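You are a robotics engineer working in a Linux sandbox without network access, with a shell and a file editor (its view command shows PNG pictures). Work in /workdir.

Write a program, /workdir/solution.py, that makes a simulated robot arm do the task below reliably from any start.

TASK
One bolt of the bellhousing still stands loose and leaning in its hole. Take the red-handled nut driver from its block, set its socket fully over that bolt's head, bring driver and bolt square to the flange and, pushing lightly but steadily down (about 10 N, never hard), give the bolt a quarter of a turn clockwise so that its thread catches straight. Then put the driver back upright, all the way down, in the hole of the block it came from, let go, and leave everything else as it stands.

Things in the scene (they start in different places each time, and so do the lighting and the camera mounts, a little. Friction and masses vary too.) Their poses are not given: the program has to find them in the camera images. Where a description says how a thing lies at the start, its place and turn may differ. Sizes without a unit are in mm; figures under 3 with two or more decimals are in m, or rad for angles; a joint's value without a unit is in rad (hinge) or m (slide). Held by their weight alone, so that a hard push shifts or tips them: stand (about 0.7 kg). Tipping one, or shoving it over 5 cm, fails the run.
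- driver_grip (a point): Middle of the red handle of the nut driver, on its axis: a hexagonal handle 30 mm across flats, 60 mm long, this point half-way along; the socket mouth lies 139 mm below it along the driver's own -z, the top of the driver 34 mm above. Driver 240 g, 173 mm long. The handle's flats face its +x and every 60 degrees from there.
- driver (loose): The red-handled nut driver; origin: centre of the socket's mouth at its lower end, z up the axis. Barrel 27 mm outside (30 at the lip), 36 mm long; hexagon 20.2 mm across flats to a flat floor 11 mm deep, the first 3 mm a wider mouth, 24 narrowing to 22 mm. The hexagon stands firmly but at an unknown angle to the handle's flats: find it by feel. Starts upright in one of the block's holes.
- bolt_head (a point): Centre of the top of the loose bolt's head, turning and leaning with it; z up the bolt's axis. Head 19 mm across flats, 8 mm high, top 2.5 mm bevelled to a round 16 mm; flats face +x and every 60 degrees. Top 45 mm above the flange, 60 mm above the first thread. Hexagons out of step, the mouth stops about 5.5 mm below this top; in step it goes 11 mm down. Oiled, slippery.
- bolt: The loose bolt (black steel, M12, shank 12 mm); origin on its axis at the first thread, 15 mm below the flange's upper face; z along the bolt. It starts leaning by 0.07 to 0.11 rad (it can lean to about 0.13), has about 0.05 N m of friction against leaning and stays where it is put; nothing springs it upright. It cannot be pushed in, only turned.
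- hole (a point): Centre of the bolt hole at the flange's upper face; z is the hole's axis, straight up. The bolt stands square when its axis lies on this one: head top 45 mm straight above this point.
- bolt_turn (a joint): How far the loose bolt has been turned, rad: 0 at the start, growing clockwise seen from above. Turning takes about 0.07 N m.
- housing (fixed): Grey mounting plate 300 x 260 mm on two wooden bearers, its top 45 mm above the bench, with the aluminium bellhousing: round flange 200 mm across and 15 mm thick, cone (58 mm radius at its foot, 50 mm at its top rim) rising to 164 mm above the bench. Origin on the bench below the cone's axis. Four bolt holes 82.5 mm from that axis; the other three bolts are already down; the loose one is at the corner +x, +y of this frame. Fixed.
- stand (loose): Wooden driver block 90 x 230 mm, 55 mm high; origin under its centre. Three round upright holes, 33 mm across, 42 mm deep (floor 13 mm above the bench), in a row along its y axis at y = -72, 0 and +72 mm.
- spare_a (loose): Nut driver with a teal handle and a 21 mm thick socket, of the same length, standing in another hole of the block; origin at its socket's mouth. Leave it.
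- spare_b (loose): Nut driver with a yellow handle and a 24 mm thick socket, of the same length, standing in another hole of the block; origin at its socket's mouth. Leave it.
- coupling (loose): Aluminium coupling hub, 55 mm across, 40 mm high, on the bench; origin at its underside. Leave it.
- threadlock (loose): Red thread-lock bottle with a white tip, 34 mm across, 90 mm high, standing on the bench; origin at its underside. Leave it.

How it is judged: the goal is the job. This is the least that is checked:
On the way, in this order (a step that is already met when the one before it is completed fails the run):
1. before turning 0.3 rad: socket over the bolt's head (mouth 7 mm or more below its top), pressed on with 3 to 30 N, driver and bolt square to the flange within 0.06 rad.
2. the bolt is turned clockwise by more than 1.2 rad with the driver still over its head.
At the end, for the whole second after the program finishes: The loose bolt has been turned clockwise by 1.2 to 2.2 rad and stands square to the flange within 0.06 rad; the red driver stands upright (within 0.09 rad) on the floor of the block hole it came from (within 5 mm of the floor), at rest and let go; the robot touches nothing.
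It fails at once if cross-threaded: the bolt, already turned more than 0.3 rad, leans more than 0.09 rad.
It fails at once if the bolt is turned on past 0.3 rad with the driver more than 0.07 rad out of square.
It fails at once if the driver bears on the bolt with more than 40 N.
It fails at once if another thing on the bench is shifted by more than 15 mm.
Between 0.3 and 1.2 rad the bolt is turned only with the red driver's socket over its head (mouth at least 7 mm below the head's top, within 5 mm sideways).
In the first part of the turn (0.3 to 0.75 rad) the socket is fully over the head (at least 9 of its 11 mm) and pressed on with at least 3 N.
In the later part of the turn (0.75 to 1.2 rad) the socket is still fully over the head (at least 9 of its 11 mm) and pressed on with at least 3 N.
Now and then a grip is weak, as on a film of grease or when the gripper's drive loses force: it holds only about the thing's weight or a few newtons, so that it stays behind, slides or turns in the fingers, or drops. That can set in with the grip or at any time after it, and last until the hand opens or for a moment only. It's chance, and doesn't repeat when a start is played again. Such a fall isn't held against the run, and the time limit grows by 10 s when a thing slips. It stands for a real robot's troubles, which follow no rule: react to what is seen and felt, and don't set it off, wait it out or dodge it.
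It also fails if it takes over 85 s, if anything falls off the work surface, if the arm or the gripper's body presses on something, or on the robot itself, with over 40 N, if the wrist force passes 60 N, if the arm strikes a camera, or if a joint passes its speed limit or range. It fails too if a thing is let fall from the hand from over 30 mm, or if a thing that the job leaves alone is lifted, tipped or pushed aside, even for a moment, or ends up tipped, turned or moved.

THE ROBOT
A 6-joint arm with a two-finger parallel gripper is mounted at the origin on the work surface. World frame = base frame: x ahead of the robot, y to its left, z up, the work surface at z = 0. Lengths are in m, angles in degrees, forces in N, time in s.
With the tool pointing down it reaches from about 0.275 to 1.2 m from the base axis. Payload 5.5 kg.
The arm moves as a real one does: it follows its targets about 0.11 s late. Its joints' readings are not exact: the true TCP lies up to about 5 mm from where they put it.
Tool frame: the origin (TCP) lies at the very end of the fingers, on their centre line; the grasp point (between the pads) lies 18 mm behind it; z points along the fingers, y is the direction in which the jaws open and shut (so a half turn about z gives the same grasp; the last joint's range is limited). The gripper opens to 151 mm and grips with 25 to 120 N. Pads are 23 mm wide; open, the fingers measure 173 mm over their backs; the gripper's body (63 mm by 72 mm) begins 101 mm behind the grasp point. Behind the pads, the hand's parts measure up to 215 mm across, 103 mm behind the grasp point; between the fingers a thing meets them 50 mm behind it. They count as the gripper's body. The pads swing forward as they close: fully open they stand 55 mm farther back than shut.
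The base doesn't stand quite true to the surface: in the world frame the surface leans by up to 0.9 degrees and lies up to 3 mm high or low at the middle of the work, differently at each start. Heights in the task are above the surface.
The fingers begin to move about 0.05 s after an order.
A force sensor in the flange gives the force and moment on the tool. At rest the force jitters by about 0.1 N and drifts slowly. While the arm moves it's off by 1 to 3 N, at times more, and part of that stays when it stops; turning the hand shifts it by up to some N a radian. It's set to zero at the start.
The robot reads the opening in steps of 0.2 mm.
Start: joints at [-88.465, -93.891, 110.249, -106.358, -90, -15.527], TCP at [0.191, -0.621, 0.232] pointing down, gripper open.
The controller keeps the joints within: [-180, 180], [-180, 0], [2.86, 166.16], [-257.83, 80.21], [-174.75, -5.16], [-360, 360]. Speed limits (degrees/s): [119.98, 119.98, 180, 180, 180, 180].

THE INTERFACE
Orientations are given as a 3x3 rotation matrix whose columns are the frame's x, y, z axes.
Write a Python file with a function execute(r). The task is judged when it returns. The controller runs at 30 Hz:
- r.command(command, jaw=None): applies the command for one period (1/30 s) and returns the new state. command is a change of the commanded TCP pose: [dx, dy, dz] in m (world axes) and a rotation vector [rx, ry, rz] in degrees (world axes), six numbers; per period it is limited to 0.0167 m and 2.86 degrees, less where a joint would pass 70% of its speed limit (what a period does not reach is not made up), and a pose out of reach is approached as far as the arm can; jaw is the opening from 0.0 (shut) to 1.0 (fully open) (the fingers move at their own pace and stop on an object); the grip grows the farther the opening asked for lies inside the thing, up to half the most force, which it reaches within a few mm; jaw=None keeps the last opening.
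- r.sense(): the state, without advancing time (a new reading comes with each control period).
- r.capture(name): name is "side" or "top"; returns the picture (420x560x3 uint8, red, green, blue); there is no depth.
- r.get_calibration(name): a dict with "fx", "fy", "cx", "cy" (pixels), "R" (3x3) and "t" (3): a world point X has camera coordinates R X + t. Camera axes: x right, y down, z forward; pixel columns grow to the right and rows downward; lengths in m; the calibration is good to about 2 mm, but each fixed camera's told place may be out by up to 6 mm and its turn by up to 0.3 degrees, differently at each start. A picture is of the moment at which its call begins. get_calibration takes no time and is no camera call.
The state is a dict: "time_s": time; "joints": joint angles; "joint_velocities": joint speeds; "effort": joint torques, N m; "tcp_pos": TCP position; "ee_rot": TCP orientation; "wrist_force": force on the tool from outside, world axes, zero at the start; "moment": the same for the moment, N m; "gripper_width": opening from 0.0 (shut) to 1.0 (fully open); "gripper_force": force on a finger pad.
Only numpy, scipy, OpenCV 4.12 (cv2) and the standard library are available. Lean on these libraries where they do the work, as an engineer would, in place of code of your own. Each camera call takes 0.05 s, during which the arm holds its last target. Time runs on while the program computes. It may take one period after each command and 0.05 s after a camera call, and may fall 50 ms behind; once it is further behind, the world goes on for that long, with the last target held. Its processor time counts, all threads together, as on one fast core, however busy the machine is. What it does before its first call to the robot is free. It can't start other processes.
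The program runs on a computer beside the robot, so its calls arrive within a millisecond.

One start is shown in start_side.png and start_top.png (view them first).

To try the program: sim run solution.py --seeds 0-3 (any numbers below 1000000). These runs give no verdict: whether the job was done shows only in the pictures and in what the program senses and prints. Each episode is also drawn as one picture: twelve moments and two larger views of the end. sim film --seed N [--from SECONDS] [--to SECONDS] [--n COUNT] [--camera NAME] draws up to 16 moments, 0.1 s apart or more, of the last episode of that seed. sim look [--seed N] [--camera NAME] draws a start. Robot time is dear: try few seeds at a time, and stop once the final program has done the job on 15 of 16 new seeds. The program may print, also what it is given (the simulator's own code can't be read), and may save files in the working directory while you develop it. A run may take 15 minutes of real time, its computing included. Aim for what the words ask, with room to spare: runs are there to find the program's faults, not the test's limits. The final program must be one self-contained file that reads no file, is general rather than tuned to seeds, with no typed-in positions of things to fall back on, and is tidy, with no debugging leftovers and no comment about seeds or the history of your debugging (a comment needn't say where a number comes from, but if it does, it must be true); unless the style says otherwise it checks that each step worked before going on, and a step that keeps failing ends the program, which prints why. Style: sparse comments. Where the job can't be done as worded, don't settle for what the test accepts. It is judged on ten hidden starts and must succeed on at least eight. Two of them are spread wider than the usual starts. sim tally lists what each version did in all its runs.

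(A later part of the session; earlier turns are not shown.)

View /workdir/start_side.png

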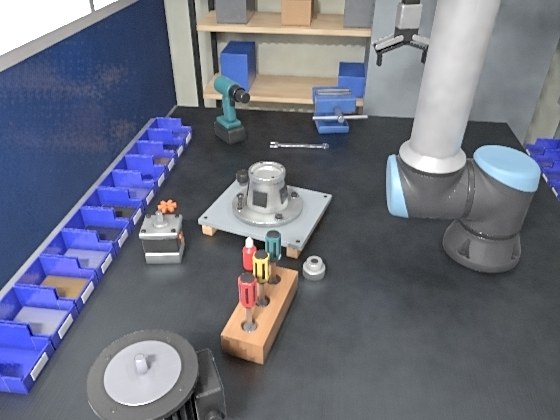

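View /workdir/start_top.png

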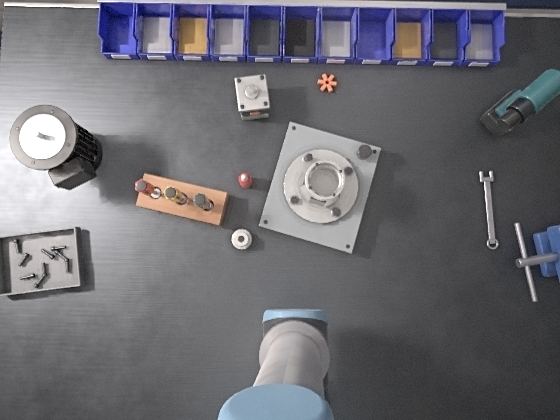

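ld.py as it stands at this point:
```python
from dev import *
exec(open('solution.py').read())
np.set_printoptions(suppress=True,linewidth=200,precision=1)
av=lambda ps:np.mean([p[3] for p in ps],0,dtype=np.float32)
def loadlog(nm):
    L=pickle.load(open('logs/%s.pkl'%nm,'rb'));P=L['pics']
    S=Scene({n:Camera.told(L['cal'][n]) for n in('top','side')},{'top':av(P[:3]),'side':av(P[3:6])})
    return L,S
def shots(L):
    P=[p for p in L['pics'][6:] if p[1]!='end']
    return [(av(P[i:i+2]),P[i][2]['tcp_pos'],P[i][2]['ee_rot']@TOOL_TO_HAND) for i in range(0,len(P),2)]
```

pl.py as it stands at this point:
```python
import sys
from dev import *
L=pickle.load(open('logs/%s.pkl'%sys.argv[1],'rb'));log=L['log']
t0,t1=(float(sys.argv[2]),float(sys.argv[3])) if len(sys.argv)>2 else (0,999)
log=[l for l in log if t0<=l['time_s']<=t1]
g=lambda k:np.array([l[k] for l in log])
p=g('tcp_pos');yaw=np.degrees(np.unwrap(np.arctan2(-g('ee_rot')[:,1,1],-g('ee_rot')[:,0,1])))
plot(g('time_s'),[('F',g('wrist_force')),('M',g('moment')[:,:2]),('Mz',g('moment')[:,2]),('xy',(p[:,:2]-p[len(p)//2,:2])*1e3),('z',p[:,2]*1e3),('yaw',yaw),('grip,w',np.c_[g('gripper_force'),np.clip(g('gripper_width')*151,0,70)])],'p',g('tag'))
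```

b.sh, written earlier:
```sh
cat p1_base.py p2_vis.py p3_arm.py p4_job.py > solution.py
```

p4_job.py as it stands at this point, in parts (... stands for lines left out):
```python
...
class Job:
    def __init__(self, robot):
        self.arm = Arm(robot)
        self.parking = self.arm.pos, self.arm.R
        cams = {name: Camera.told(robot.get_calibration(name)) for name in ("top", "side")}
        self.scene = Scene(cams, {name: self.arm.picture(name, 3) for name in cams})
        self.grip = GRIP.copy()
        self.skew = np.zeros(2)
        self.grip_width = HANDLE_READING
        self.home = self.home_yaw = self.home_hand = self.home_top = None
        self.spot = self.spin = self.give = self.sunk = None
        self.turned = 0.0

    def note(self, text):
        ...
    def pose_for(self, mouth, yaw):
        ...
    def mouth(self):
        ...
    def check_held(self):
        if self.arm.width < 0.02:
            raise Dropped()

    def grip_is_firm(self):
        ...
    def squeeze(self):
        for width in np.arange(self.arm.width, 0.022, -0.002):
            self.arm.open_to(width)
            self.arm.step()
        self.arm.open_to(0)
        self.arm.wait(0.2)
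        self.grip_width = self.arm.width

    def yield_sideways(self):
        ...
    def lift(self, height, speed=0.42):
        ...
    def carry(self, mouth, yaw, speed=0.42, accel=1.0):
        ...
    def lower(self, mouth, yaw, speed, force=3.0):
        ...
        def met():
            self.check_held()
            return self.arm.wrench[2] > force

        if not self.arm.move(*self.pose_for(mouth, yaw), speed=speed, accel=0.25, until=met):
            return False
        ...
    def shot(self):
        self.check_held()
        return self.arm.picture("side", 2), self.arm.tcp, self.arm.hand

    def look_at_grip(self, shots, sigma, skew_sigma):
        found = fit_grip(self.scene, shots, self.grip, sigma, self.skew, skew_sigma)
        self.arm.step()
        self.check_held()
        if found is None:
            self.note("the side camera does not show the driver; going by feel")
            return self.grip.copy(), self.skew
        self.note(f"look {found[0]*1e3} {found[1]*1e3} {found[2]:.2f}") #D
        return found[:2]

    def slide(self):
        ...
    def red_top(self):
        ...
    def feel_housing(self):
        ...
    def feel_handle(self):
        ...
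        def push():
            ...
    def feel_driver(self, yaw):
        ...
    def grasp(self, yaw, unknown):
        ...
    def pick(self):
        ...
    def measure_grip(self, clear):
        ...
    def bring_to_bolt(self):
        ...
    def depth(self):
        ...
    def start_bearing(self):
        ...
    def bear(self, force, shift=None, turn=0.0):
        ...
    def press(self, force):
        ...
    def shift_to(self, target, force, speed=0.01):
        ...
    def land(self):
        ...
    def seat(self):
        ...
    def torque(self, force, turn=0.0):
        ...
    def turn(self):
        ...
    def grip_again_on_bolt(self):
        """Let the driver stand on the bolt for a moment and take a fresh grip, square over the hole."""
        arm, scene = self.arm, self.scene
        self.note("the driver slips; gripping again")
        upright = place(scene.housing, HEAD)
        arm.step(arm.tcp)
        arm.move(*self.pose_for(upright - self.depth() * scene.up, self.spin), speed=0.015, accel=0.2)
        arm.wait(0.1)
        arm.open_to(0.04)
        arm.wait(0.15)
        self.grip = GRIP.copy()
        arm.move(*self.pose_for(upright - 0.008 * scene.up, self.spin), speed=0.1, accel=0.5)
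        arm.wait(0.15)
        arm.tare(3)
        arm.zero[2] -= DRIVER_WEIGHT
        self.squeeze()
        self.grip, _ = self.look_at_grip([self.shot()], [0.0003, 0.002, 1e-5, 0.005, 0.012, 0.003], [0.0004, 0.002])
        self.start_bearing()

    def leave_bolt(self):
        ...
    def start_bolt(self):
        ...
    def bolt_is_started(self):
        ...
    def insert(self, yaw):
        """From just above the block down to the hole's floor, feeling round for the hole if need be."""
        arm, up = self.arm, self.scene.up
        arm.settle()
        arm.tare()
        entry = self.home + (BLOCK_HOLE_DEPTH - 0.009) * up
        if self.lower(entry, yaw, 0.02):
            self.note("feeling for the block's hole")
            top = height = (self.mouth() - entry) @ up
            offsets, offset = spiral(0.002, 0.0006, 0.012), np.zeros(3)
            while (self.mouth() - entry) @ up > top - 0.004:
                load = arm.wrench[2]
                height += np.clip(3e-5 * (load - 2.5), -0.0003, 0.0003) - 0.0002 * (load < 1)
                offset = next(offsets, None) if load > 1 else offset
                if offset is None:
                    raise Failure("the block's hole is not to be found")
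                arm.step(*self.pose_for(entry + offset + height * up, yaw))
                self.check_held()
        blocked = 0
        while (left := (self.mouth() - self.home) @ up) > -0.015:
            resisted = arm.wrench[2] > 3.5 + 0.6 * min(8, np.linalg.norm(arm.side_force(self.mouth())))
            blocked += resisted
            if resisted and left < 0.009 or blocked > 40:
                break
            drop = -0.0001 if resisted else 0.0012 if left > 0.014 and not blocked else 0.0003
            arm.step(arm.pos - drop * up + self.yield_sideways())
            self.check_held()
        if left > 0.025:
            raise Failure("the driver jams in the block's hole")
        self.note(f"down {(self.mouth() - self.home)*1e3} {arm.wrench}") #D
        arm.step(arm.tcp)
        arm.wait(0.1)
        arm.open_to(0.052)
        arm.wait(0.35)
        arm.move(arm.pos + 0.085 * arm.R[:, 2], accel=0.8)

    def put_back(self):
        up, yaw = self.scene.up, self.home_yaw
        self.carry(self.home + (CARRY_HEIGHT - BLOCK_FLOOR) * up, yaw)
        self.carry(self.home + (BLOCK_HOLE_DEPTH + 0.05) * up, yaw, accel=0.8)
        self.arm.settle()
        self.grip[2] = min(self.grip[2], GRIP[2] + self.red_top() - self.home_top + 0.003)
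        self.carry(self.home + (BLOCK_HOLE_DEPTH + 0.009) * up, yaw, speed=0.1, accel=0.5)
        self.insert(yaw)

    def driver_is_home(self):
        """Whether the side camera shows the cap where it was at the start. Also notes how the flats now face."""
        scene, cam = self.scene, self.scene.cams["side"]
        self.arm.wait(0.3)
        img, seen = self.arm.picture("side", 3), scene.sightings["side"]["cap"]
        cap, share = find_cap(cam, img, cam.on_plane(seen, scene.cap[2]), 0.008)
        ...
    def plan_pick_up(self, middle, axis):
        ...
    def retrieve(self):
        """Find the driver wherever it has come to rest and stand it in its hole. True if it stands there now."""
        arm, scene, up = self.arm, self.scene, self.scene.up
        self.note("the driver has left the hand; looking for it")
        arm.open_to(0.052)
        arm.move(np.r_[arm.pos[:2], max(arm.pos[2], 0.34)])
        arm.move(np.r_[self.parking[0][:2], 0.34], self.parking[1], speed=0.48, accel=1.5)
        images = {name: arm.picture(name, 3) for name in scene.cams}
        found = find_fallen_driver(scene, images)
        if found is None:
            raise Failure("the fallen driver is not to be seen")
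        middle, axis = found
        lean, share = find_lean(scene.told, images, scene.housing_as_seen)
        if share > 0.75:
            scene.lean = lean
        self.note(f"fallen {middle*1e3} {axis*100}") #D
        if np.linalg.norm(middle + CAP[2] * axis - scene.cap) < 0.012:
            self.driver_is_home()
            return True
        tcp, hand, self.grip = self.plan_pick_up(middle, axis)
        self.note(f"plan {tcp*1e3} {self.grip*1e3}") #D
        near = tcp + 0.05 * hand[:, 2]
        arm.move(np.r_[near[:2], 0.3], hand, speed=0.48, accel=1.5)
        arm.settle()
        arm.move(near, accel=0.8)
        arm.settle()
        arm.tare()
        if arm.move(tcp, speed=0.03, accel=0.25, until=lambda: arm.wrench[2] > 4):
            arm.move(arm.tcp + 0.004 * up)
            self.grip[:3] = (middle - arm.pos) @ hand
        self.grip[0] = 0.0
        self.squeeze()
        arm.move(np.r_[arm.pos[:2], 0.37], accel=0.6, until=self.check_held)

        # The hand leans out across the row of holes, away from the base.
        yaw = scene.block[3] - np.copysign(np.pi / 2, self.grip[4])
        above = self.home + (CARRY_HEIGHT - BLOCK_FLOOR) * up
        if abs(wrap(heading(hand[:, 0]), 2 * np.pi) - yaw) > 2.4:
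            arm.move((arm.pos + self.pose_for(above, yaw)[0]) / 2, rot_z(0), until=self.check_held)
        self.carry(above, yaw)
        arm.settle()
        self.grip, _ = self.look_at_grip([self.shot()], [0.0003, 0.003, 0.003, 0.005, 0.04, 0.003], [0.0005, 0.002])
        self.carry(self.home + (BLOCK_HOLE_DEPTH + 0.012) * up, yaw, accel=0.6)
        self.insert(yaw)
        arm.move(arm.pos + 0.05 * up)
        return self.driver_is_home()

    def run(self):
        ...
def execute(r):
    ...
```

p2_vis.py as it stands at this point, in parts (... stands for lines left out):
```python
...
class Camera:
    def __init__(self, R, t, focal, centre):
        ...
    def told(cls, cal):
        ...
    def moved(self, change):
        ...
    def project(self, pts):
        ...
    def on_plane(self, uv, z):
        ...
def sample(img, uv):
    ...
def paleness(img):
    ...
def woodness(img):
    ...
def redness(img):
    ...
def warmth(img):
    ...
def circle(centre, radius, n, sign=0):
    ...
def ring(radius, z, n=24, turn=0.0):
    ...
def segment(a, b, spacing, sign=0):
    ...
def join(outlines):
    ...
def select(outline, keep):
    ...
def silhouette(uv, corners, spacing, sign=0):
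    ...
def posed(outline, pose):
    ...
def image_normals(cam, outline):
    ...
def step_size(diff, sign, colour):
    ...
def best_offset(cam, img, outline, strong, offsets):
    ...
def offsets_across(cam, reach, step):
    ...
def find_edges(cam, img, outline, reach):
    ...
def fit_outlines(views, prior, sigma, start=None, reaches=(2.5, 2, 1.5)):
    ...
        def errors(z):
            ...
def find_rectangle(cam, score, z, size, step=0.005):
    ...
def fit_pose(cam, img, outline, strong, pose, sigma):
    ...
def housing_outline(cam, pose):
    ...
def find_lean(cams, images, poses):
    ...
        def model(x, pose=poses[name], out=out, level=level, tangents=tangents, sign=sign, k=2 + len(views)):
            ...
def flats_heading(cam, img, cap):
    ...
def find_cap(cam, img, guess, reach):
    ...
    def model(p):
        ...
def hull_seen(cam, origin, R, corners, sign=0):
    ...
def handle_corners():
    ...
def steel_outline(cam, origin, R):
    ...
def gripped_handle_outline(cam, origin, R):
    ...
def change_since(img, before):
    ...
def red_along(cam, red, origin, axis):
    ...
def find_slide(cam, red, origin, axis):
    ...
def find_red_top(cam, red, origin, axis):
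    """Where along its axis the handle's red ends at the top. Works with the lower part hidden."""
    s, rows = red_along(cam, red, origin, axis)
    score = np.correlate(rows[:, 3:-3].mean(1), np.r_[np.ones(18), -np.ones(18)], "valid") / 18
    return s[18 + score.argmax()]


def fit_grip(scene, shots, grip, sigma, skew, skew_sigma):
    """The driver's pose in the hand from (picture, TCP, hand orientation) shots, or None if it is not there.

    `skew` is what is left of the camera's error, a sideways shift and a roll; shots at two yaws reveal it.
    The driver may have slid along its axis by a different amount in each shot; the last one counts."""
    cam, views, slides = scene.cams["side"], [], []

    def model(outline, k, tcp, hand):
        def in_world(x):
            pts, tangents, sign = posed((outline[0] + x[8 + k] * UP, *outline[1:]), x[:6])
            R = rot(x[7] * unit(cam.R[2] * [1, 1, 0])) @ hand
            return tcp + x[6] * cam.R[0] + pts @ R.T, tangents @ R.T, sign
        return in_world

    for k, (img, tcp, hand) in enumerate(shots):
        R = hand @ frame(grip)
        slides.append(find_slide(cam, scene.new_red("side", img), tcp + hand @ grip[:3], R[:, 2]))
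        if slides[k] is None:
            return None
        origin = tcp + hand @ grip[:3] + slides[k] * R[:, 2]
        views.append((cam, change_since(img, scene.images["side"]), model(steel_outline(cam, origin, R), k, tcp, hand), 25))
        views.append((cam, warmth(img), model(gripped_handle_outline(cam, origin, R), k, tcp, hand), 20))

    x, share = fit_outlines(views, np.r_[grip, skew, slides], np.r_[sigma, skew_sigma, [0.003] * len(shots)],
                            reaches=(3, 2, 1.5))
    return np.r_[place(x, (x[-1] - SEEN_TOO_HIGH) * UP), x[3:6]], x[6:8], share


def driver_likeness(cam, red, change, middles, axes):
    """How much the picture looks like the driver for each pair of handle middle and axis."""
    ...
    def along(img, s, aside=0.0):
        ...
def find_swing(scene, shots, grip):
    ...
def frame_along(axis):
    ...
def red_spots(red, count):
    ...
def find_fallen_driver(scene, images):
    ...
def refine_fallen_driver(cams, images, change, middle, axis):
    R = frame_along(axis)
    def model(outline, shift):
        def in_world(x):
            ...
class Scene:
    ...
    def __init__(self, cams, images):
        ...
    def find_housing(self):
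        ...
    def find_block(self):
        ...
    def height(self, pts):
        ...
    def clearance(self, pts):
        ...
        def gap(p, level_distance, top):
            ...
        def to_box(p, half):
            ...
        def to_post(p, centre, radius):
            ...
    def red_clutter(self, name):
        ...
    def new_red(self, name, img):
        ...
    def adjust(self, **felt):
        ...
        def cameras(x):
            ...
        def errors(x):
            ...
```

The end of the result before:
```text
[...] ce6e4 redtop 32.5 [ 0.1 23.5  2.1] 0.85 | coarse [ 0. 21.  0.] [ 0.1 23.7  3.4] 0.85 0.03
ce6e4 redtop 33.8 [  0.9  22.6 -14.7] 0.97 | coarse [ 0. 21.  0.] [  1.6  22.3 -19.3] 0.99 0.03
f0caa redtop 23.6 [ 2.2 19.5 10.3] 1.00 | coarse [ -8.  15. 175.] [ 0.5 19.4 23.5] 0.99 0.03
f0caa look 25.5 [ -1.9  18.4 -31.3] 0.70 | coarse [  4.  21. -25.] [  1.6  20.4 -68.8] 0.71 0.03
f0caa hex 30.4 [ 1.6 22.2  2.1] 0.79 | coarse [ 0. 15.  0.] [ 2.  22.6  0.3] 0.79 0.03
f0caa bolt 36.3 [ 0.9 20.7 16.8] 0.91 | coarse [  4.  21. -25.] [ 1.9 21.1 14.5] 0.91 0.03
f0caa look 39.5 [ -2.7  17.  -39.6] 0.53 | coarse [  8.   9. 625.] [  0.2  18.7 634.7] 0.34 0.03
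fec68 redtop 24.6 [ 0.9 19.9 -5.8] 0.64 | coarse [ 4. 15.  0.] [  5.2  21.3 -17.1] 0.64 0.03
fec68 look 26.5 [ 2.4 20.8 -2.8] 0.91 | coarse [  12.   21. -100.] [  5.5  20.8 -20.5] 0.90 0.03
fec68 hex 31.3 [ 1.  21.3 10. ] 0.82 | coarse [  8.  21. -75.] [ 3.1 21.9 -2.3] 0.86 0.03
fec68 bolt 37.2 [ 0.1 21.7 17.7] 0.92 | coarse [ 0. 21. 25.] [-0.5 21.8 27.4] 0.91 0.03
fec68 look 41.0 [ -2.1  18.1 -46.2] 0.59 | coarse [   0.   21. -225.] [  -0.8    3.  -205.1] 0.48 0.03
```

```bash
cd /workdir && python3 - <<'E'
s=open('p4_job.py').read()
def rep(a,b):
    global s
    assert s.count(a)==1,(s.count(a),a)
    s=s.replace(a,b)
rep("""        self.turned = 0.0

    def note""","""        self.slack = 0
        self.turned = 0.0

    def note""")
rep("""        if self.arm.width < 0.02:
            raise Dropped()
""","""        self.slack = self.slack + 1 if self.arm.state["gripper_force"] < 0.05 else 0
        if self.arm.width < 0.02 or self.slack > 8:
            raise Dropped()
""")
rep("        self.grip_width = self.arm.width\n","        self.grip_width, self.slack = self.arm.width, 0\n")
rep("""        self.arm.step()
        self.check_held()
        if found is None:
""","""        if found is None or found[2] < 0.55:
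            swung = fit_grip(self.scene, shots, find_swing(self.scene, shots, self.grip),
                             np.maximum(sigma, [0, 0.004, 0, 0, 0.03, 0]), self.skew, skew_sigma)
            if swung is not None and swung[2] > 0.72:
                found = swung
        self.arm.step()
        self.check_held()
        if found is None:
""")
rep('''        """From just above the block down to the hole's floor, feeling round for the hole if need be."""
''','''        """From just above the block down to the hole's floor, feeling round for the hole if need be.

        Lets go only once the floor is felt; False if it is not."""
''')
rep("""            self.check_held()
        if left > 0.025:
""","""            self.check_held()
        else:
            return False
        if left > 0.025:
""")
rep("while (left := (self.mouth() - self.home) @ up) > -0.015:","while (left := (self.mouth() - self.home) @ up) > -0.018:")
rep("""        arm.move(arm.pos + 0.085 * arm.R[:, 2], accel=0.8)

""","""        arm.move(arm.pos + 0.085 * arm.R[:, 2], accel=0.8)
        return True

    def look_and_insert(self, yaw):
        \"\"\"Stand the driver in its hole when it may sit anyhow in the hand.\"\"\"
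        above = self.home + (CARRY_HEIGHT - BLOCK_FLOOR) * self.scene.up
        for _ in range(2):
            self.carry(above, yaw)
            self.arm.settle()
            self.grip, _ = self.look_at_grip([self.shot()], [0.0003, 0.003, 0.003, 0.005, 0.04, 0.003], [0.0005, 0.002])
            self.carry(above, yaw)
            self.carry(self.home + (BLOCK_HOLE_DEPTH + 0.012) * self.scene.up, yaw, accel=0.6)
            if self.insert(yaw):
                return
        raise Failure("the driver does not meet the floor of its hole")

""")
rep("""speed=0.1, accel=0.5)
        self.insert(yaw)
""","""speed=0.1, accel=0.5)
        if not self.insert(yaw):
            self.look_and_insert(yaw)
""")
rep("""        if arm.move(tcp, speed=0.03, accel=0.25, until=lambda: arm.wrench[2] > 4):
            arm.move(arm.tcp + 0.004 * up)
            self.grip[:3] = (middle - arm.pos) @ hand
        self.grip[0] = 0.0
        self.squeeze()
""","""        for deeper in (0.0, 0.012):
            if arm.move(tcp - deeper * hand[:, 2], speed=0.03, accel=0.25, until=lambda: arm.wrench[2] > 4):
                arm.move(arm.tcp + 0.004 * up)
            self.squeeze()
            if deeper or arm.width > HANDLE_READING - 0.002:
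                break
            # A narrow grip has caught only the handle's edge.
            arm.open_to(0.052)
            arm.wait(0.3)
        self.grip[1:3] = ((middle - deeper * hand[:, 2] - arm.pos) @ hand)[1:]
""")
a=s.index("        self.carry(above, yaw)\n        arm.settle()\n        self.grip, _");b=s.index("        arm.move(arm.pos + 0.05 * up)\n        return self.driver_is_home()")
s=s[:a]+"        self.look_and_insert(yaw)\n"+s[b:]
open('p4_job.py','w').write(s)
E
sh b.sh; cat > t23.py <<'E'
from ld import *
for nm in ('2b471','0636e'):
    L,S=loadlog(nm);S.adjust(rim=L['notes']['felt_rim'],cap=L['notes']['felt_cap'])
    P=L['pics']
    for i,p in enumerate(P):
        if p[1]=='the' and P[i-1][1]!='the' and p[0]=='top':
            im={'top':av(P[i:i+3]),'side':av(P[i+3:i+6])}
            m,a=find_fallen_driver(S,im)
            class J: pass
            j=J();j.scene=S;j.parking=(None,L['log'][0]['ee_rot']@TOOL_TO_HAND)
            tcp,hand,g=Job.plan_pick_up(j,m,a)
            print(nm,m*1e3,a*100,'bend',np.degrees(g[4]),'lean',np.degrees(np.arccos(hand[2,2])),g*1e3)
E
python3 t23.py
```

```text
2b471 [622.7 163.1  18.1] [30.8 95.1  0.8] bend -83.5299395619808 lean 6.000000000246429 [    0.      0.      8.      0.  -1457.9     0. ]
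0636e [415.  111.4  29. ] [-11.  -88.5 -45.2] bend 74.88115402313639 lean 42.000000000045645 [  -0.    -0.     8.     0.  1306.9    0. ]
0636e [406.  297.7  90.2] [ 84.6 -14.   51.5] bend 17.01730180031791 lean 42.00000000000039 [  0.    3.5  -3.5   0.  297.    0. ]
```

```bash
cd /workdir && cat > scn.json <<'E'
{"2b471":["put_back",0.3,2.5,99,0],"0636e":["lift",1.45,0,0.4,0]}
E
sim run inj.py --seeds 13-14 2>&1 | cut -c1-170
```

```text
seed 13: ran (78.23 s, 0.54 s of it while the program computed)
  peaks (forces smoothed over 0.04 s; joint_speed as a share of its limit): {'wrist_N': 18.7, 'joint_speed': 0.7}
  printed:
    LOG 0636e
    SCN ['lift', 1.45, 0, 0.4, 0]
     10.3 s  housing felt [-0.5 -7.3 -1. ]
     16.1 s  cap [0.3 0.1 4.6]
     18.8 s  close 36.3 0.20
     19.6 s  width 28.5
     19.8 s  redtop 30
     20.7 s  redtop 30
     21.4   >>> loosened
     21.8 s  the driver has left the hand; looking for it
     24.1 s  fallen [365.1 117.9  22.2] [-24.7 -93.  -27.1]
     24.1 s  plan [366.5 123.1  16.3] [   0.    -0.     8.     0.  1112.4    0. ]
     35.8 s  look [ -0.   -5.3  -0.4  -0.2 848.5   0.8] [-0.2 -0. ] 0.79
     40.5 s  down [-0.6  0.1  2.2] [-0.1 -0.5  5.8  0.3  1.8  0. ]
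     42.3 s  home [-0.5 -0.3] 0.68
     46.6 s  close 33.4 0.11
     47.3 s  width 28.8
     47.6 s  redtop 31
     48.5 s  redtop 31
     52.0 s  look [  0.   -0.9  17.4  -1.1 -12.2   2.5] [-0.6 -4.6] 0.72
     53.9 s  look [ 0.1  1.1 21.2 -1.  11.5  2.2] [-0.6 -5.9] 0.76
     56.0 s  landed 4.6 [-0.4  0.8  4.9  0.4  0.4  0. ]
     56.8 s  square 5.1 [ 1.6 -2.   5.5 -1.  -0.6  0. ]
     57.2 s  side [ 0.1  0.3 -0. ]
     59.1 s  hex 22.3
     59.6 s  look [ 0.1  1.2 20.7 -1.2 11.1  1.8] [ 0.2 -2.6] 0.77
     59.6 s  socket 10.3 mm over the head
     64.4 s  play 11.5 step 0.045 release 0.075 depth 10.3
     64.4 s  bolt turned by 90 degrees
     65.9 s  look [ 0.1  0.8 21.8 -0.8 12.1  2.1] [ 0.1 -3.4] 0.74
     69.1 s  redtop 31
     73.1 s  down [-0.2 -0.1  0.1] [-1.3 -0.6  6.1 -0.3  0.7  0. ]
     74.5 s  home [-0.3 -0.3] 0.63
     74.5 s  done
       LEAN start [ 3.1 -6. ] end [-0.3 -0.9] rad 0.016 1.0
seed 14: ran (76.49 s, 0.57 s of it while the program computed)
  peaks (forces smoothed over 0.04 s; joint_speed as a share of its limit): {'wrist_N': 19.02, 'joint_speed': 0.62}
  printed:
    LOG 2b471
    SCN ['put_back', 0.3, 2.5, 99, 0]
     10.2 s  housing felt [ -1.7 -10.4   0.1]
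     16.7 s  close 39.4 0.18
     16.7 s  cap [4.3 1.3 3.3]
     19.7 s  width 28.5
     20.0 s  redtop 25
     20.8 s  redtop 27
     24.7 s  look [ 0.   0.1 19.7  0.3 -6.1 -1.3] [-0.2  2.3] 0.69
     26.6 s  look [ 0.   1.4 21.   0.2  0.2 -1.7] [-0.2  1.8] 0.74
     28.5 s  landed 3.9 [ 0.1 -0.9  4.9 -0.4 -0.5  0. ]
     29.7 s  square 5.5 [ 0.7 -1.4  6.3 -0.8 -0.6  0. ]
     30.0 s  side [ 0.9 -0.  -0. ]
     33.4 s  hex 56.6
     33.9 s  look [ 0.   1.5 22.9  0.3  1.4 -1.5] [-0.2 -4.4] 0.69
     33.9 s  socket 10.8 mm over the head
     38.6 s  play 8.6 step 0.040 release 0.067 depth 10.9
     38.6 s  bolt turned by 90 degrees
     40.0 s  look [ 0.1  1.3 22.5 -0.   0.1 -1.1] [-0.4 -1. ] 0.75
     41.1   >>> loosened
     41.9 s  the driver has left the hand; looking for it
     44.1 s  fallen [602.  172.9  25.5] [23.4 97.1  4.6]
     44.1 s  plan [601.8 172.1  17.5] [   -0.      0.      8.      0.  -1419.8     0. ]
     56.3 s  look [   -0.     -1.4     8.3     0.1 -1508.     -0.6] [-0.2  2.2] 0.69
     58.9 s  feeling for the block's hole
    STOP Failure("the block's hole is not to be found")
       LEAN start [-0.2  1.6] end [-0.2  1.3] rad 0.023 0.98
seed 13 drawn, picture: /workdir/pics/film_102_13.png
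seed 14 drawn, picture: /workdir/pics/film_102_14.png
2 run
```

```bash
cd /workdir && python3 pl.py 2b471 55 74; sim film --seed 14 --from 56 --to 62 --n 4 --camera side; python3 - <<'E'
from ld import *
L,S=loadlog('2b471')
S.adjust(rim=L['notes']['felt_rim'],cap=L['notes']['felt_cap'])
P=L['pics'];ims=[]
for i,p in enumerate(P):
    if p[1]=='plan' and P[i-1][1]!='plan':
        print(p[2]['gripper_width']*151,p[2]['gripper_force'],p[2]['moment'])
        g=np.array([0,-1.4,8.3,0,-1508,0])*1e-3;H=p[2]['ee_rot']@TOOL_TO_HAND
        o=p[2]['tcp_pos']+H@g[:3];R=H@frame(g);c=S.cams['side']
        ims.append(view(av(P[i:i+2]),c.project(p[2]['tcp_pos']-.03*UP),90,6,[c.project(o+steel_outline(c,o,R)[0]@R.T)]))
sheet(ims,1,'t')
E
```

View /workdir/pics/p.png

View /workdir/pics/t.png

View /workdir/pics/film_102_14.png

```text
picture: /workdir/pics/part_2_14.png
31.64491379310345 57.26428710389882 [-1.3 -3.9  0. ]
```

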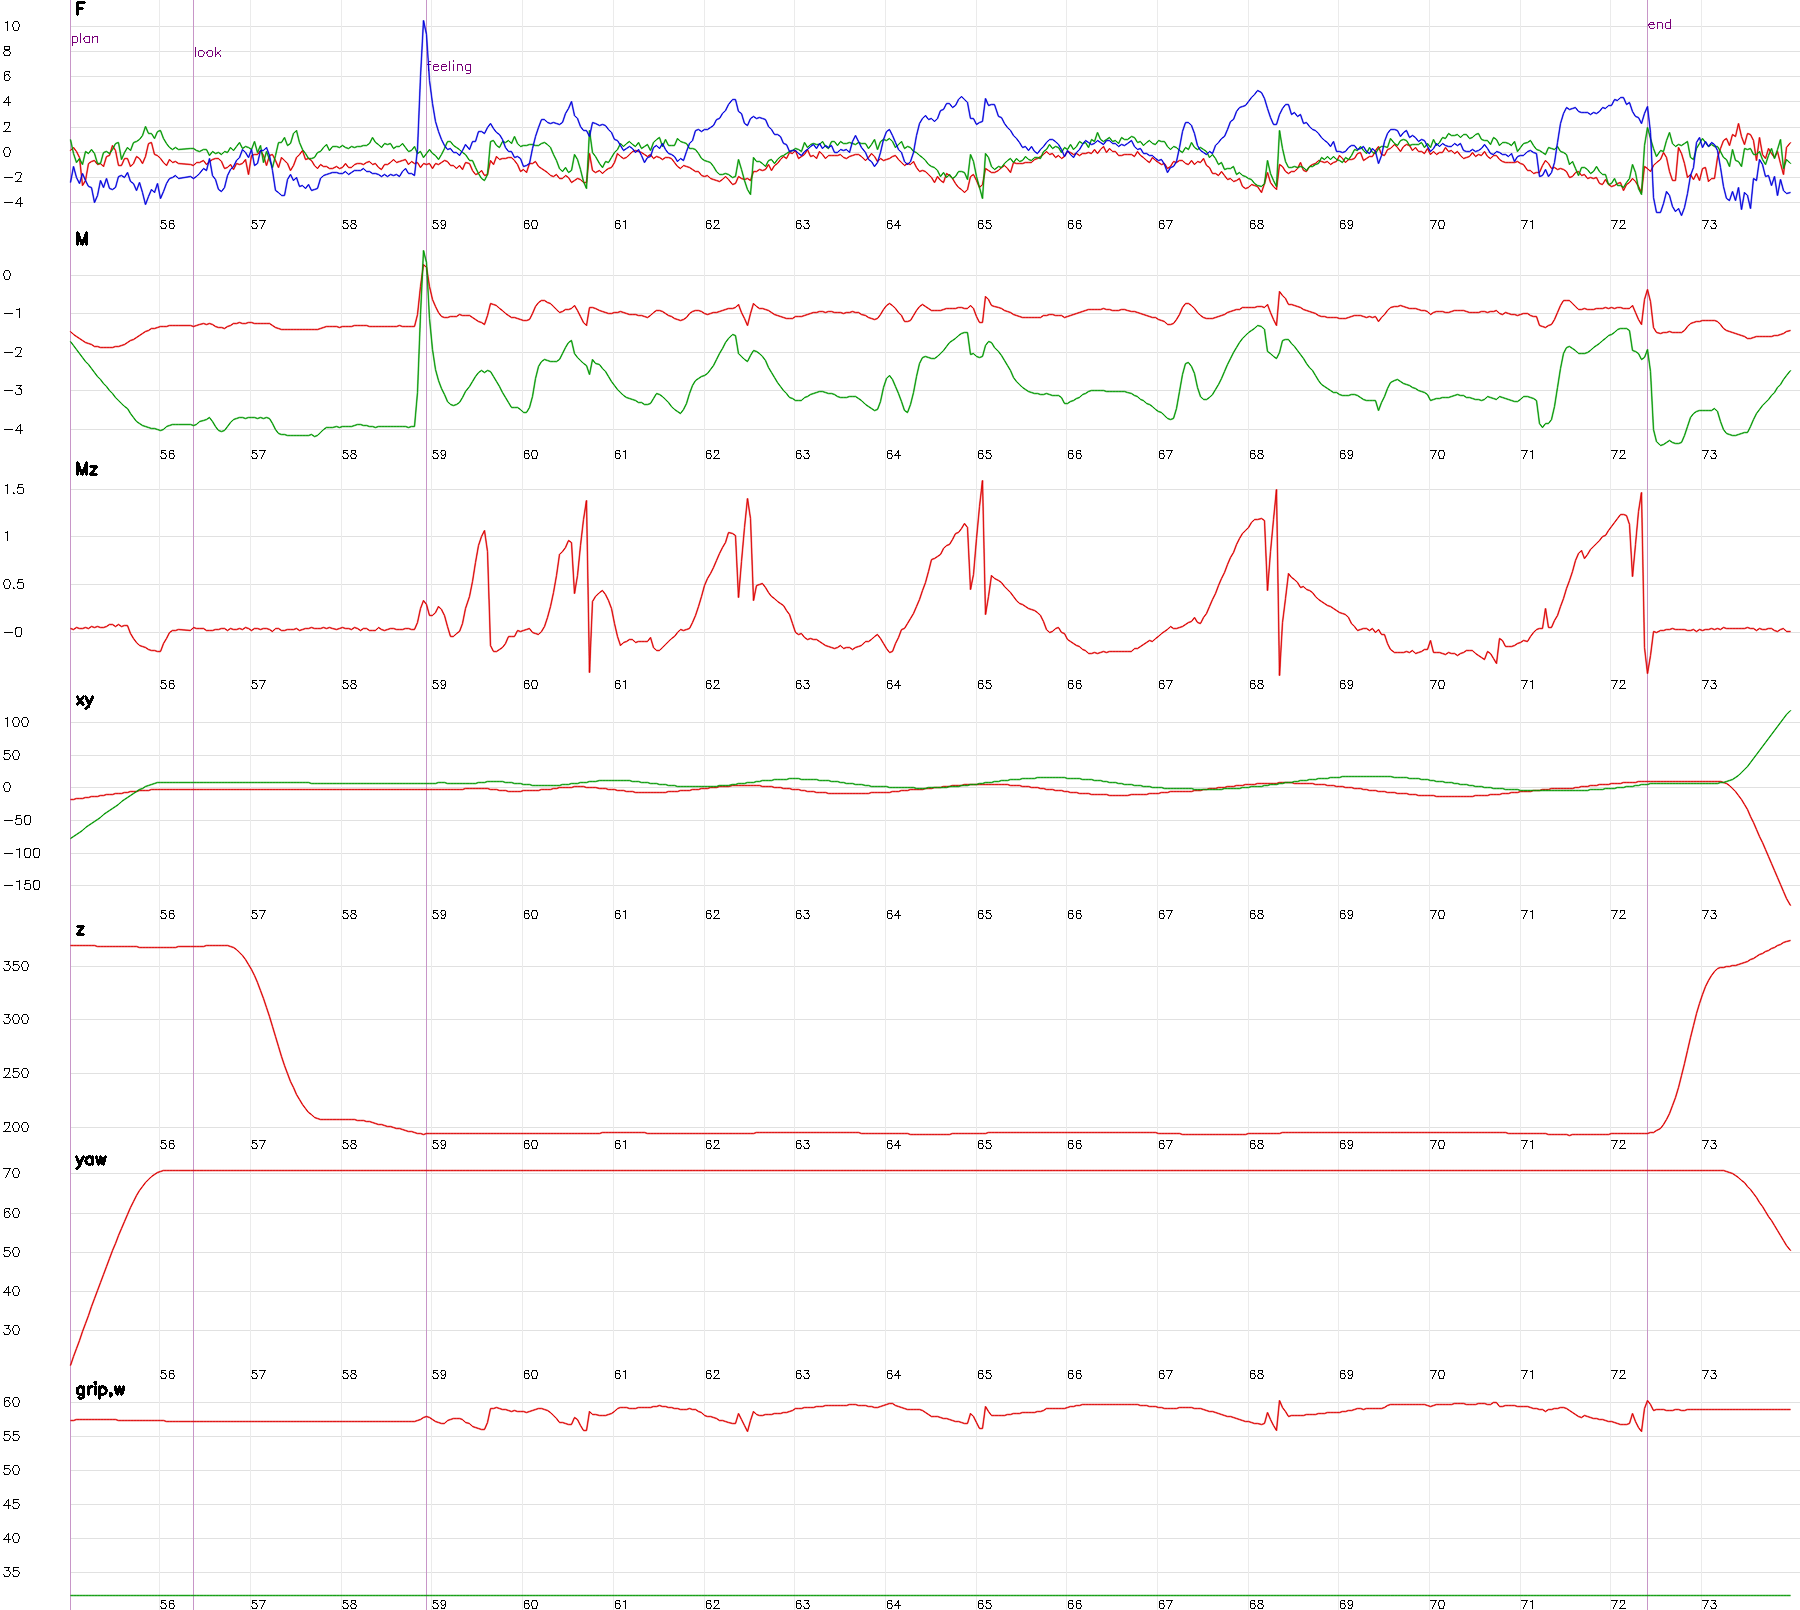

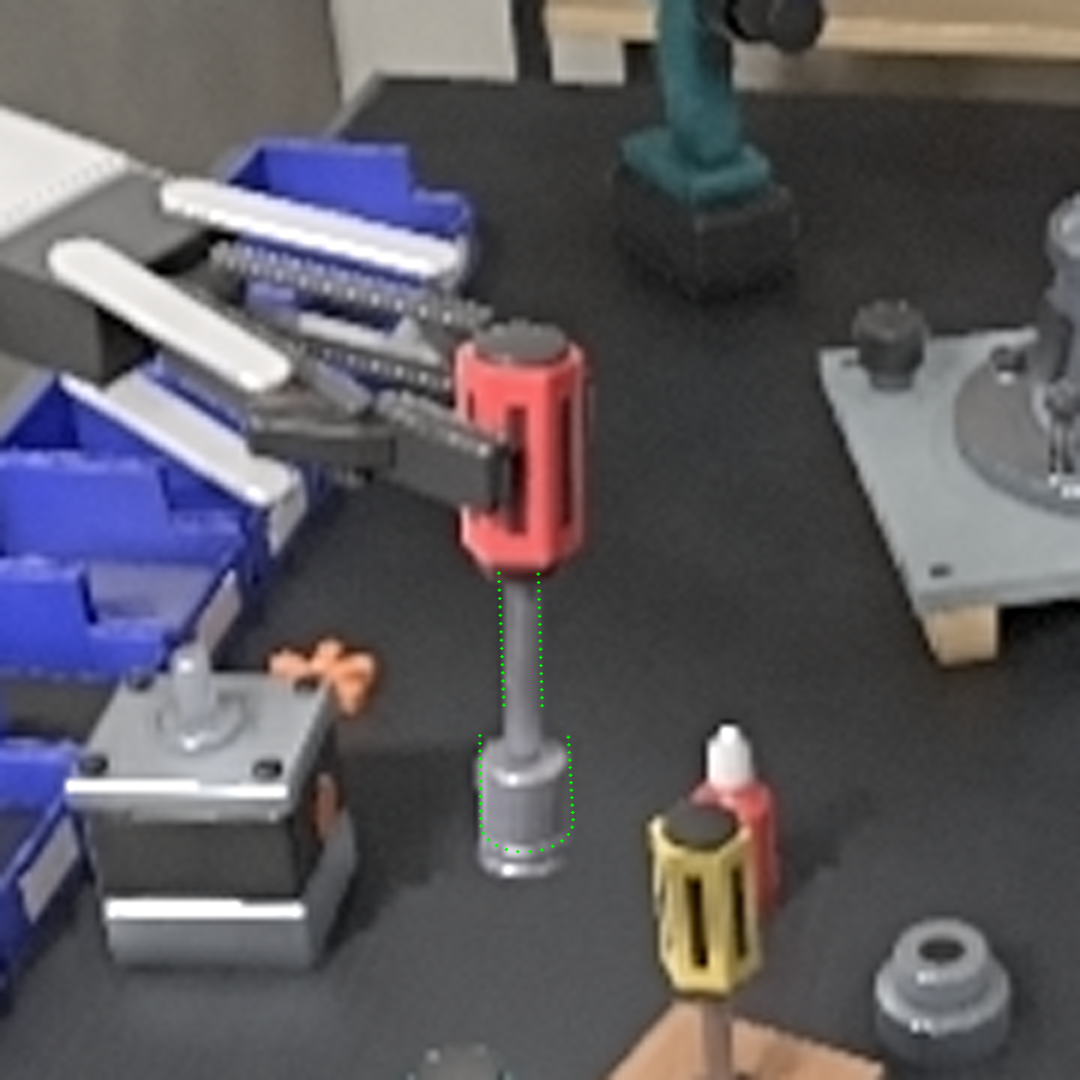

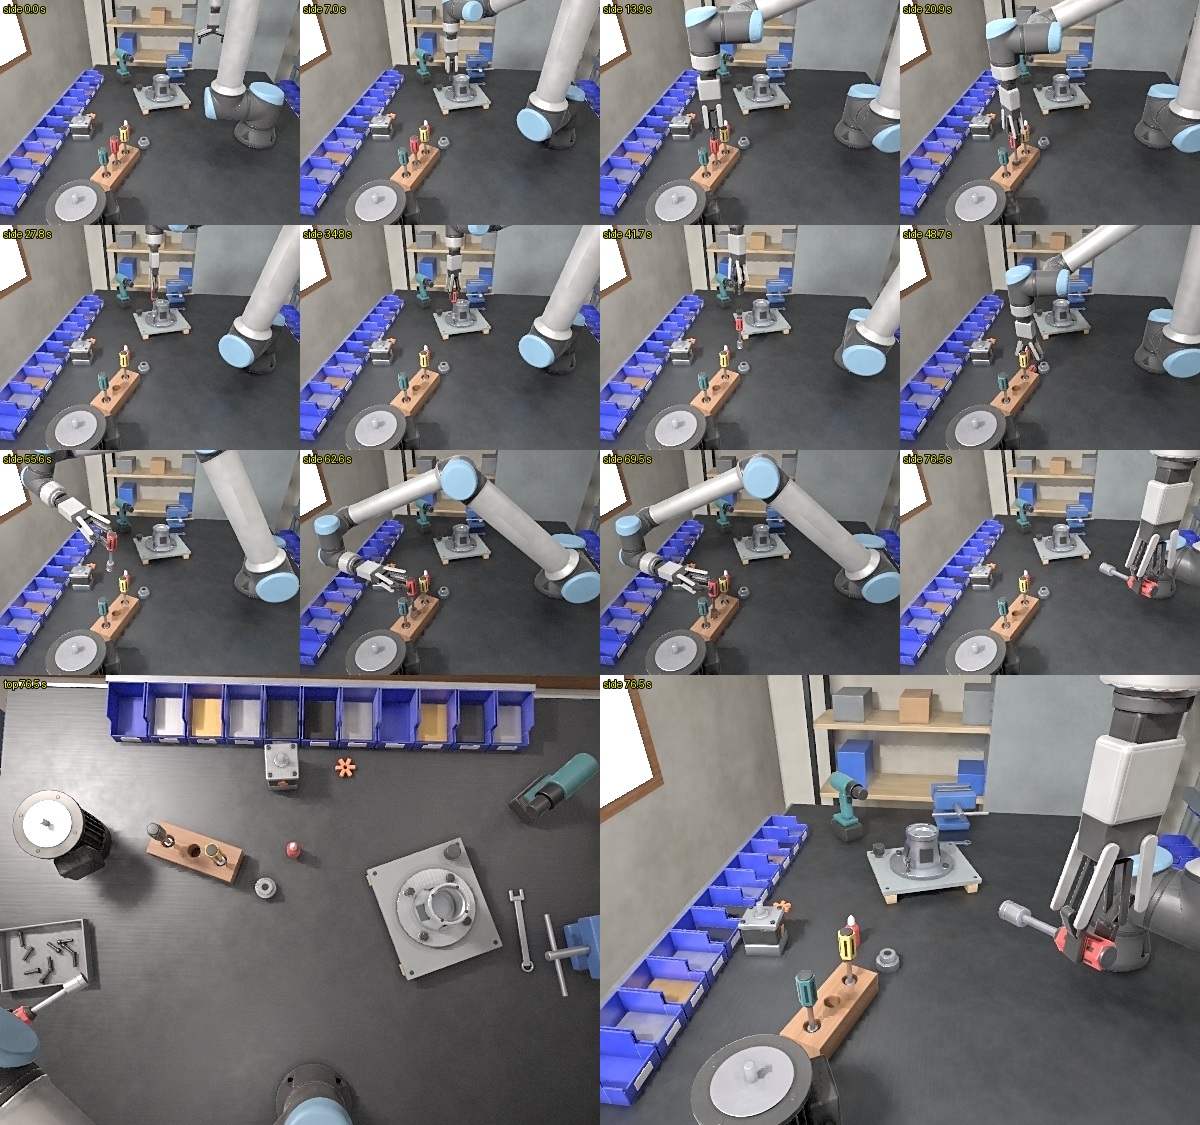

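```bash
cd /workdir && cat > t24.py <<'E'
from ld import *
import ld
_fo=fit_outlines
ims=[]
for nm,g in (('2b471',[0,0,8,0,-1420,0]),('0636e',[0,0,8,0,1112,0])):
    L,S=loadlog(nm);S.adjust(rim=L['notes']['felt_rim'],cap=L['notes']['felt_cap'])
    P=L['pics'];g=np.array(g)*1e-3
    for i,p in enumerate(P):
        if p[1]=='plan' and P[i-1][1]!='plan':
            H=p[2]['ee_rot']@TOOL_TO_HAND;sh=(av(P[i:i+2]),np.array(p[2]['tcp_pos']),H)
            g=find_swing(S,[sh],g)
            for sig,re in (([0.0003,0.003,0.003,0.005,0.04,0.003],(3,2,1.5)),([0.0003,0.003,0.003,0.005,0.04,0.04],(3,2,1.5)),([0.0003,0.003,0.003,0.005,0.04,0.04],(5,4,3,2,1.5)),([0.003,0.003,0.003,0.005,0.04,0.003],(5,4,3,2,1.5))):
                ld.fit_outlines=lambda v,a,b,start=None,reaches=None:_fo(v,a,b,start,re)
                x,sk,q=fit_grip(S,[sh],g,sig,np.zeros(2),[.0005,.002])
                o=sh[1]+H@x[:3];R=H@frame(x);c=S.cams['side']
                print(nm,x*1e3,'%.2f'%q,'mouth-cap',(o+R@MOUTH-S.cap)*1e3)
                ims.append(view(sh[0],c.project(o-.05*UP),60,4,[c.project(o+steel_outline(c,o,R)[0]@R.T),c.project(o+gripped_handle_outline(c,o,R)[0]@R.T)]))
sheet(ims,4,'t')
E
python3 t24.py
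```

View /workdir/pics/t.png

```text
2b471 [   -0.1    -0.6     7.     -0.2 -1528.4     0.4] 0.82 mouth-cap [14.3 -3.3 44.1]
2b471 [   -0.8    -0.4     8.     -0.4 -1477.5   -87.6] 0.85 mouth-cap [11.3  5.6 44.1]
2b471 [   -1.4    -0.8     8.3    -0.5 -1432.6  -167.2] 0.90 mouth-cap [ 8.9 14.  44.1]
2b471 [   -2.7    -2.5     8.4    -0.2 -1528.8    -0.3] 0.81 mouth-cap [15.1 -6.4 42.4]
0636e [ -0.   -5.5  -0.4  -0.2 849.3   1. ] 0.82 mouth-cap [-42.5  11.2  50.6]
0636e [  0.1  -7.1   1.   -0.2 839.4  33.8] 0.86 mouth-cap [-42.4  15.2  53. ]
0636e [  0.1  -7.1   1.   -0.2 839.5  33.5] 0.84 mouth-cap [-42.4  15.2  53. ]
0636e [ -2.7  -7.4   0.4  -0.2 846.7   0.9] 0.87 mouth-cap [-42.4  14.   52.7]
```

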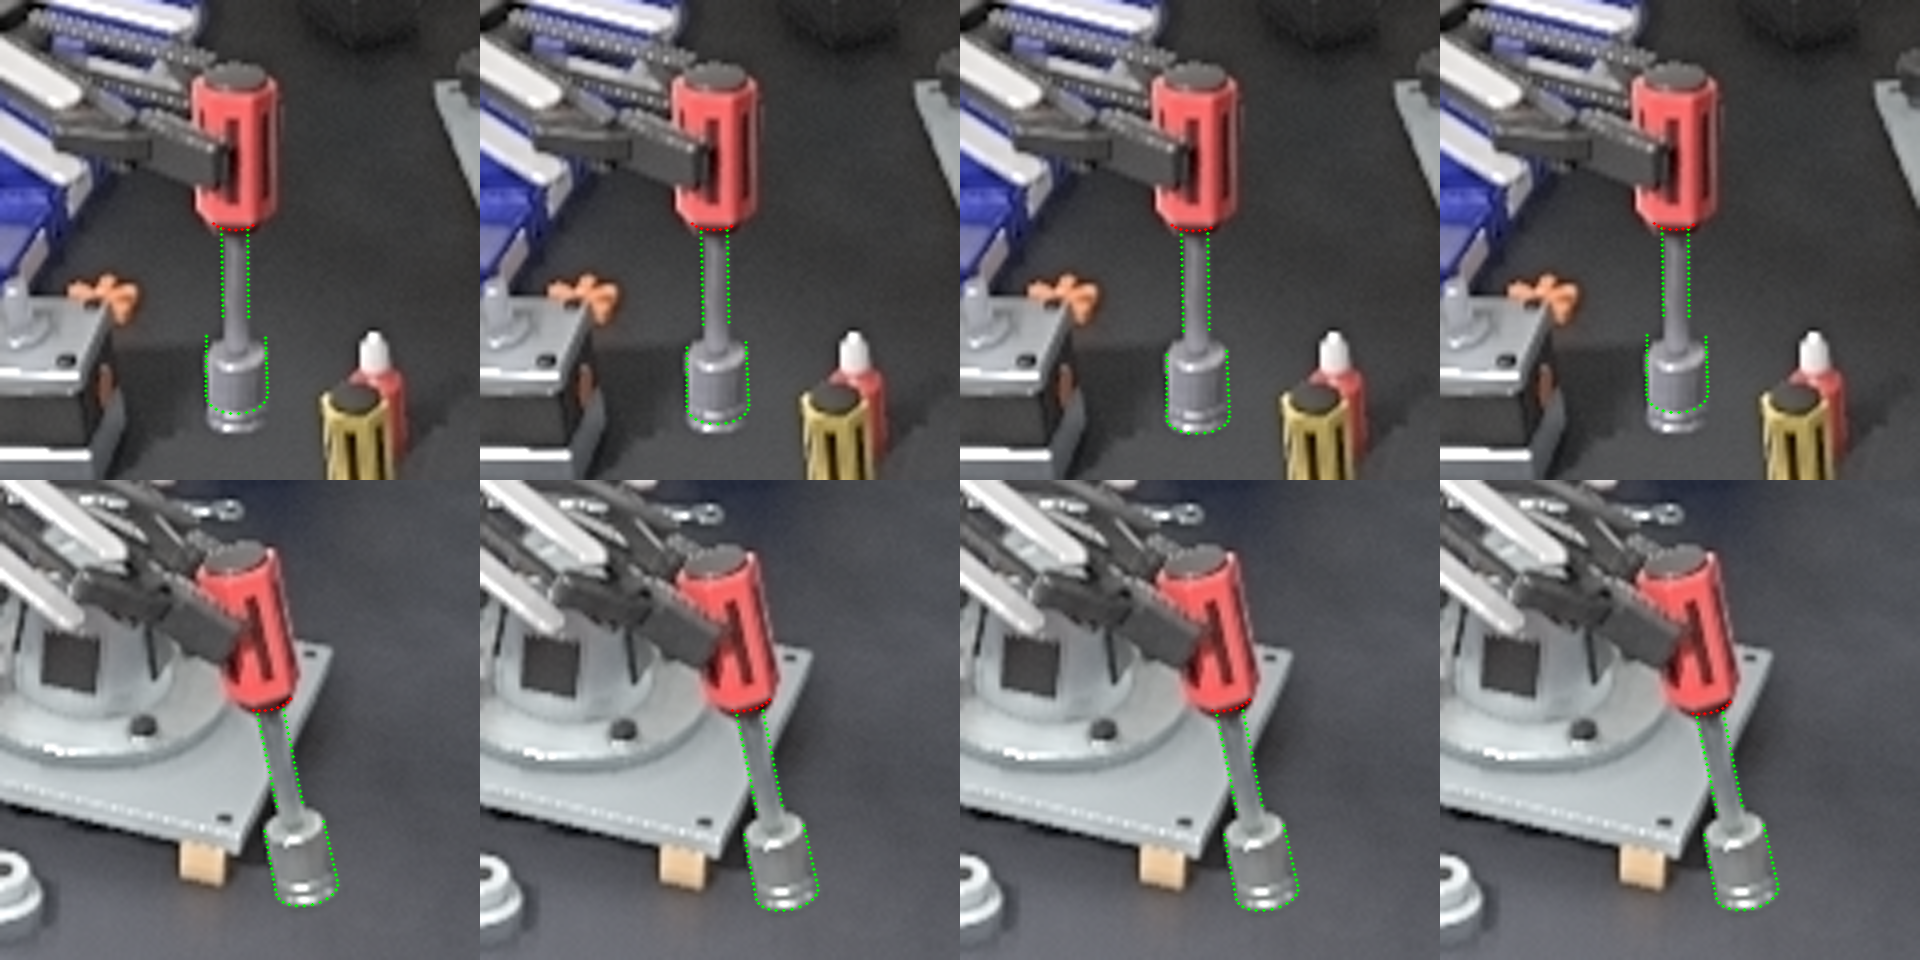

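```bash
cd /workdir && python3 - <<'E'
def edit(f,pairs):
    s=open(f).read()
    for a,b in pairs:
        assert s.count(a)==1,(s.count(a),a)
        s=s.replace(a,b)
    open(f,'w').write(s)
edit('p2_vis.py',[("def fit_grip(scene, shots, grip, sigma, skew, skew_sigma):","def fit_grip(scene, shots, grip, sigma, skew, skew_sigma, reaches=(3, 2, 1.5)):"),
("""[0.003] * len(shots)],
                            reaches=(3, 2, 1.5))""","""[0.003] * len(shots)],
                            reaches=reaches)""")])
edit('p4_job.py',[("""            self.grip, _ = self.look_at_grip([self.shot()], [0.0003, 0.003, 0.003, 0.005, 0.04, 0.003], [0.0005, 0.002])
""","""            shots, sigma, skew_sigma = [self.shot()], [0.0003, 0.003, 0.003, 0.005, 0.04], [0.0005, 0.002]
            self.grip, _ = self.look_at_grip(shots, sigma + [0.003], skew_sigma)
            # A tilt toward the camera shows only in the driver's length, so only a large one is believed.
            tilted = fit_grip(self.scene, shots, self.grip, sigma + [0.04], self.skew, skew_sigma, (5, 4, 3, 2, 1.5))
            self.note(f"tilted {tilted}") #D
            if tilted is not None and tilted[2] > 0.72 and abs(tilted[0][5] - self.grip[5]) > 0.07:
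                self.grip = tilted[0]
"""),
("""                    raise Failure("the block's hole is not to be found")
""","""                    return False
"""),
("spiral(0.002, 0.0006, 0.012)","spiral(0.002, 0.0006, 0.01)"),
('raise Failure("the driver does not meet the floor of its hole")','raise Failure("the driver does not go down into its hole")'),
])
E
sh b.sh; sim run inj.py --seeds 14 2>&1 | cut -c1-170 | tail -14
```

```text
     40.0 s  look [ 0.1  1.3 22.3 -0.1  1.5 -0.7] [-0.4 -2.2] 0.76
     41.1   >>> loosened
     41.9 s  the driver has left the hand; looking for it
     44.0 s  fallen [591.7 173.4  19.4] [22.5 97.4  1.3]
     44.0 s  plan [588.5 159.3  11.6] [   -0.     11.4    11.9     0.  -1243.3     0. ]
     56.6 s  look [    0.     15.8    14.9     0.1 -1263.4    -0.7] [-0.3  1.7] 0.87
     56.6 s  tilted (array([-0. ,  0. ,  0. , -0. , -1.3, -0. ]), array([-0.,  0.]), np.float64(0.8717948717948718))
     59.0 s  feeling for the block's hole
     62.4 s  down [-2.6  0.3  0.4] [-0.2  0.3  5.9  0.7  2.  -0.1]
     64.3 s  home [-1.5  0.9] 0.74
     64.3 s  done
       LEAN start [-0.1  1.4] end [-0.   1.2] rad 0.021 0.98
seed 14 drawn, picture: /workdir/pics/film_103_14.png
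1 run
```

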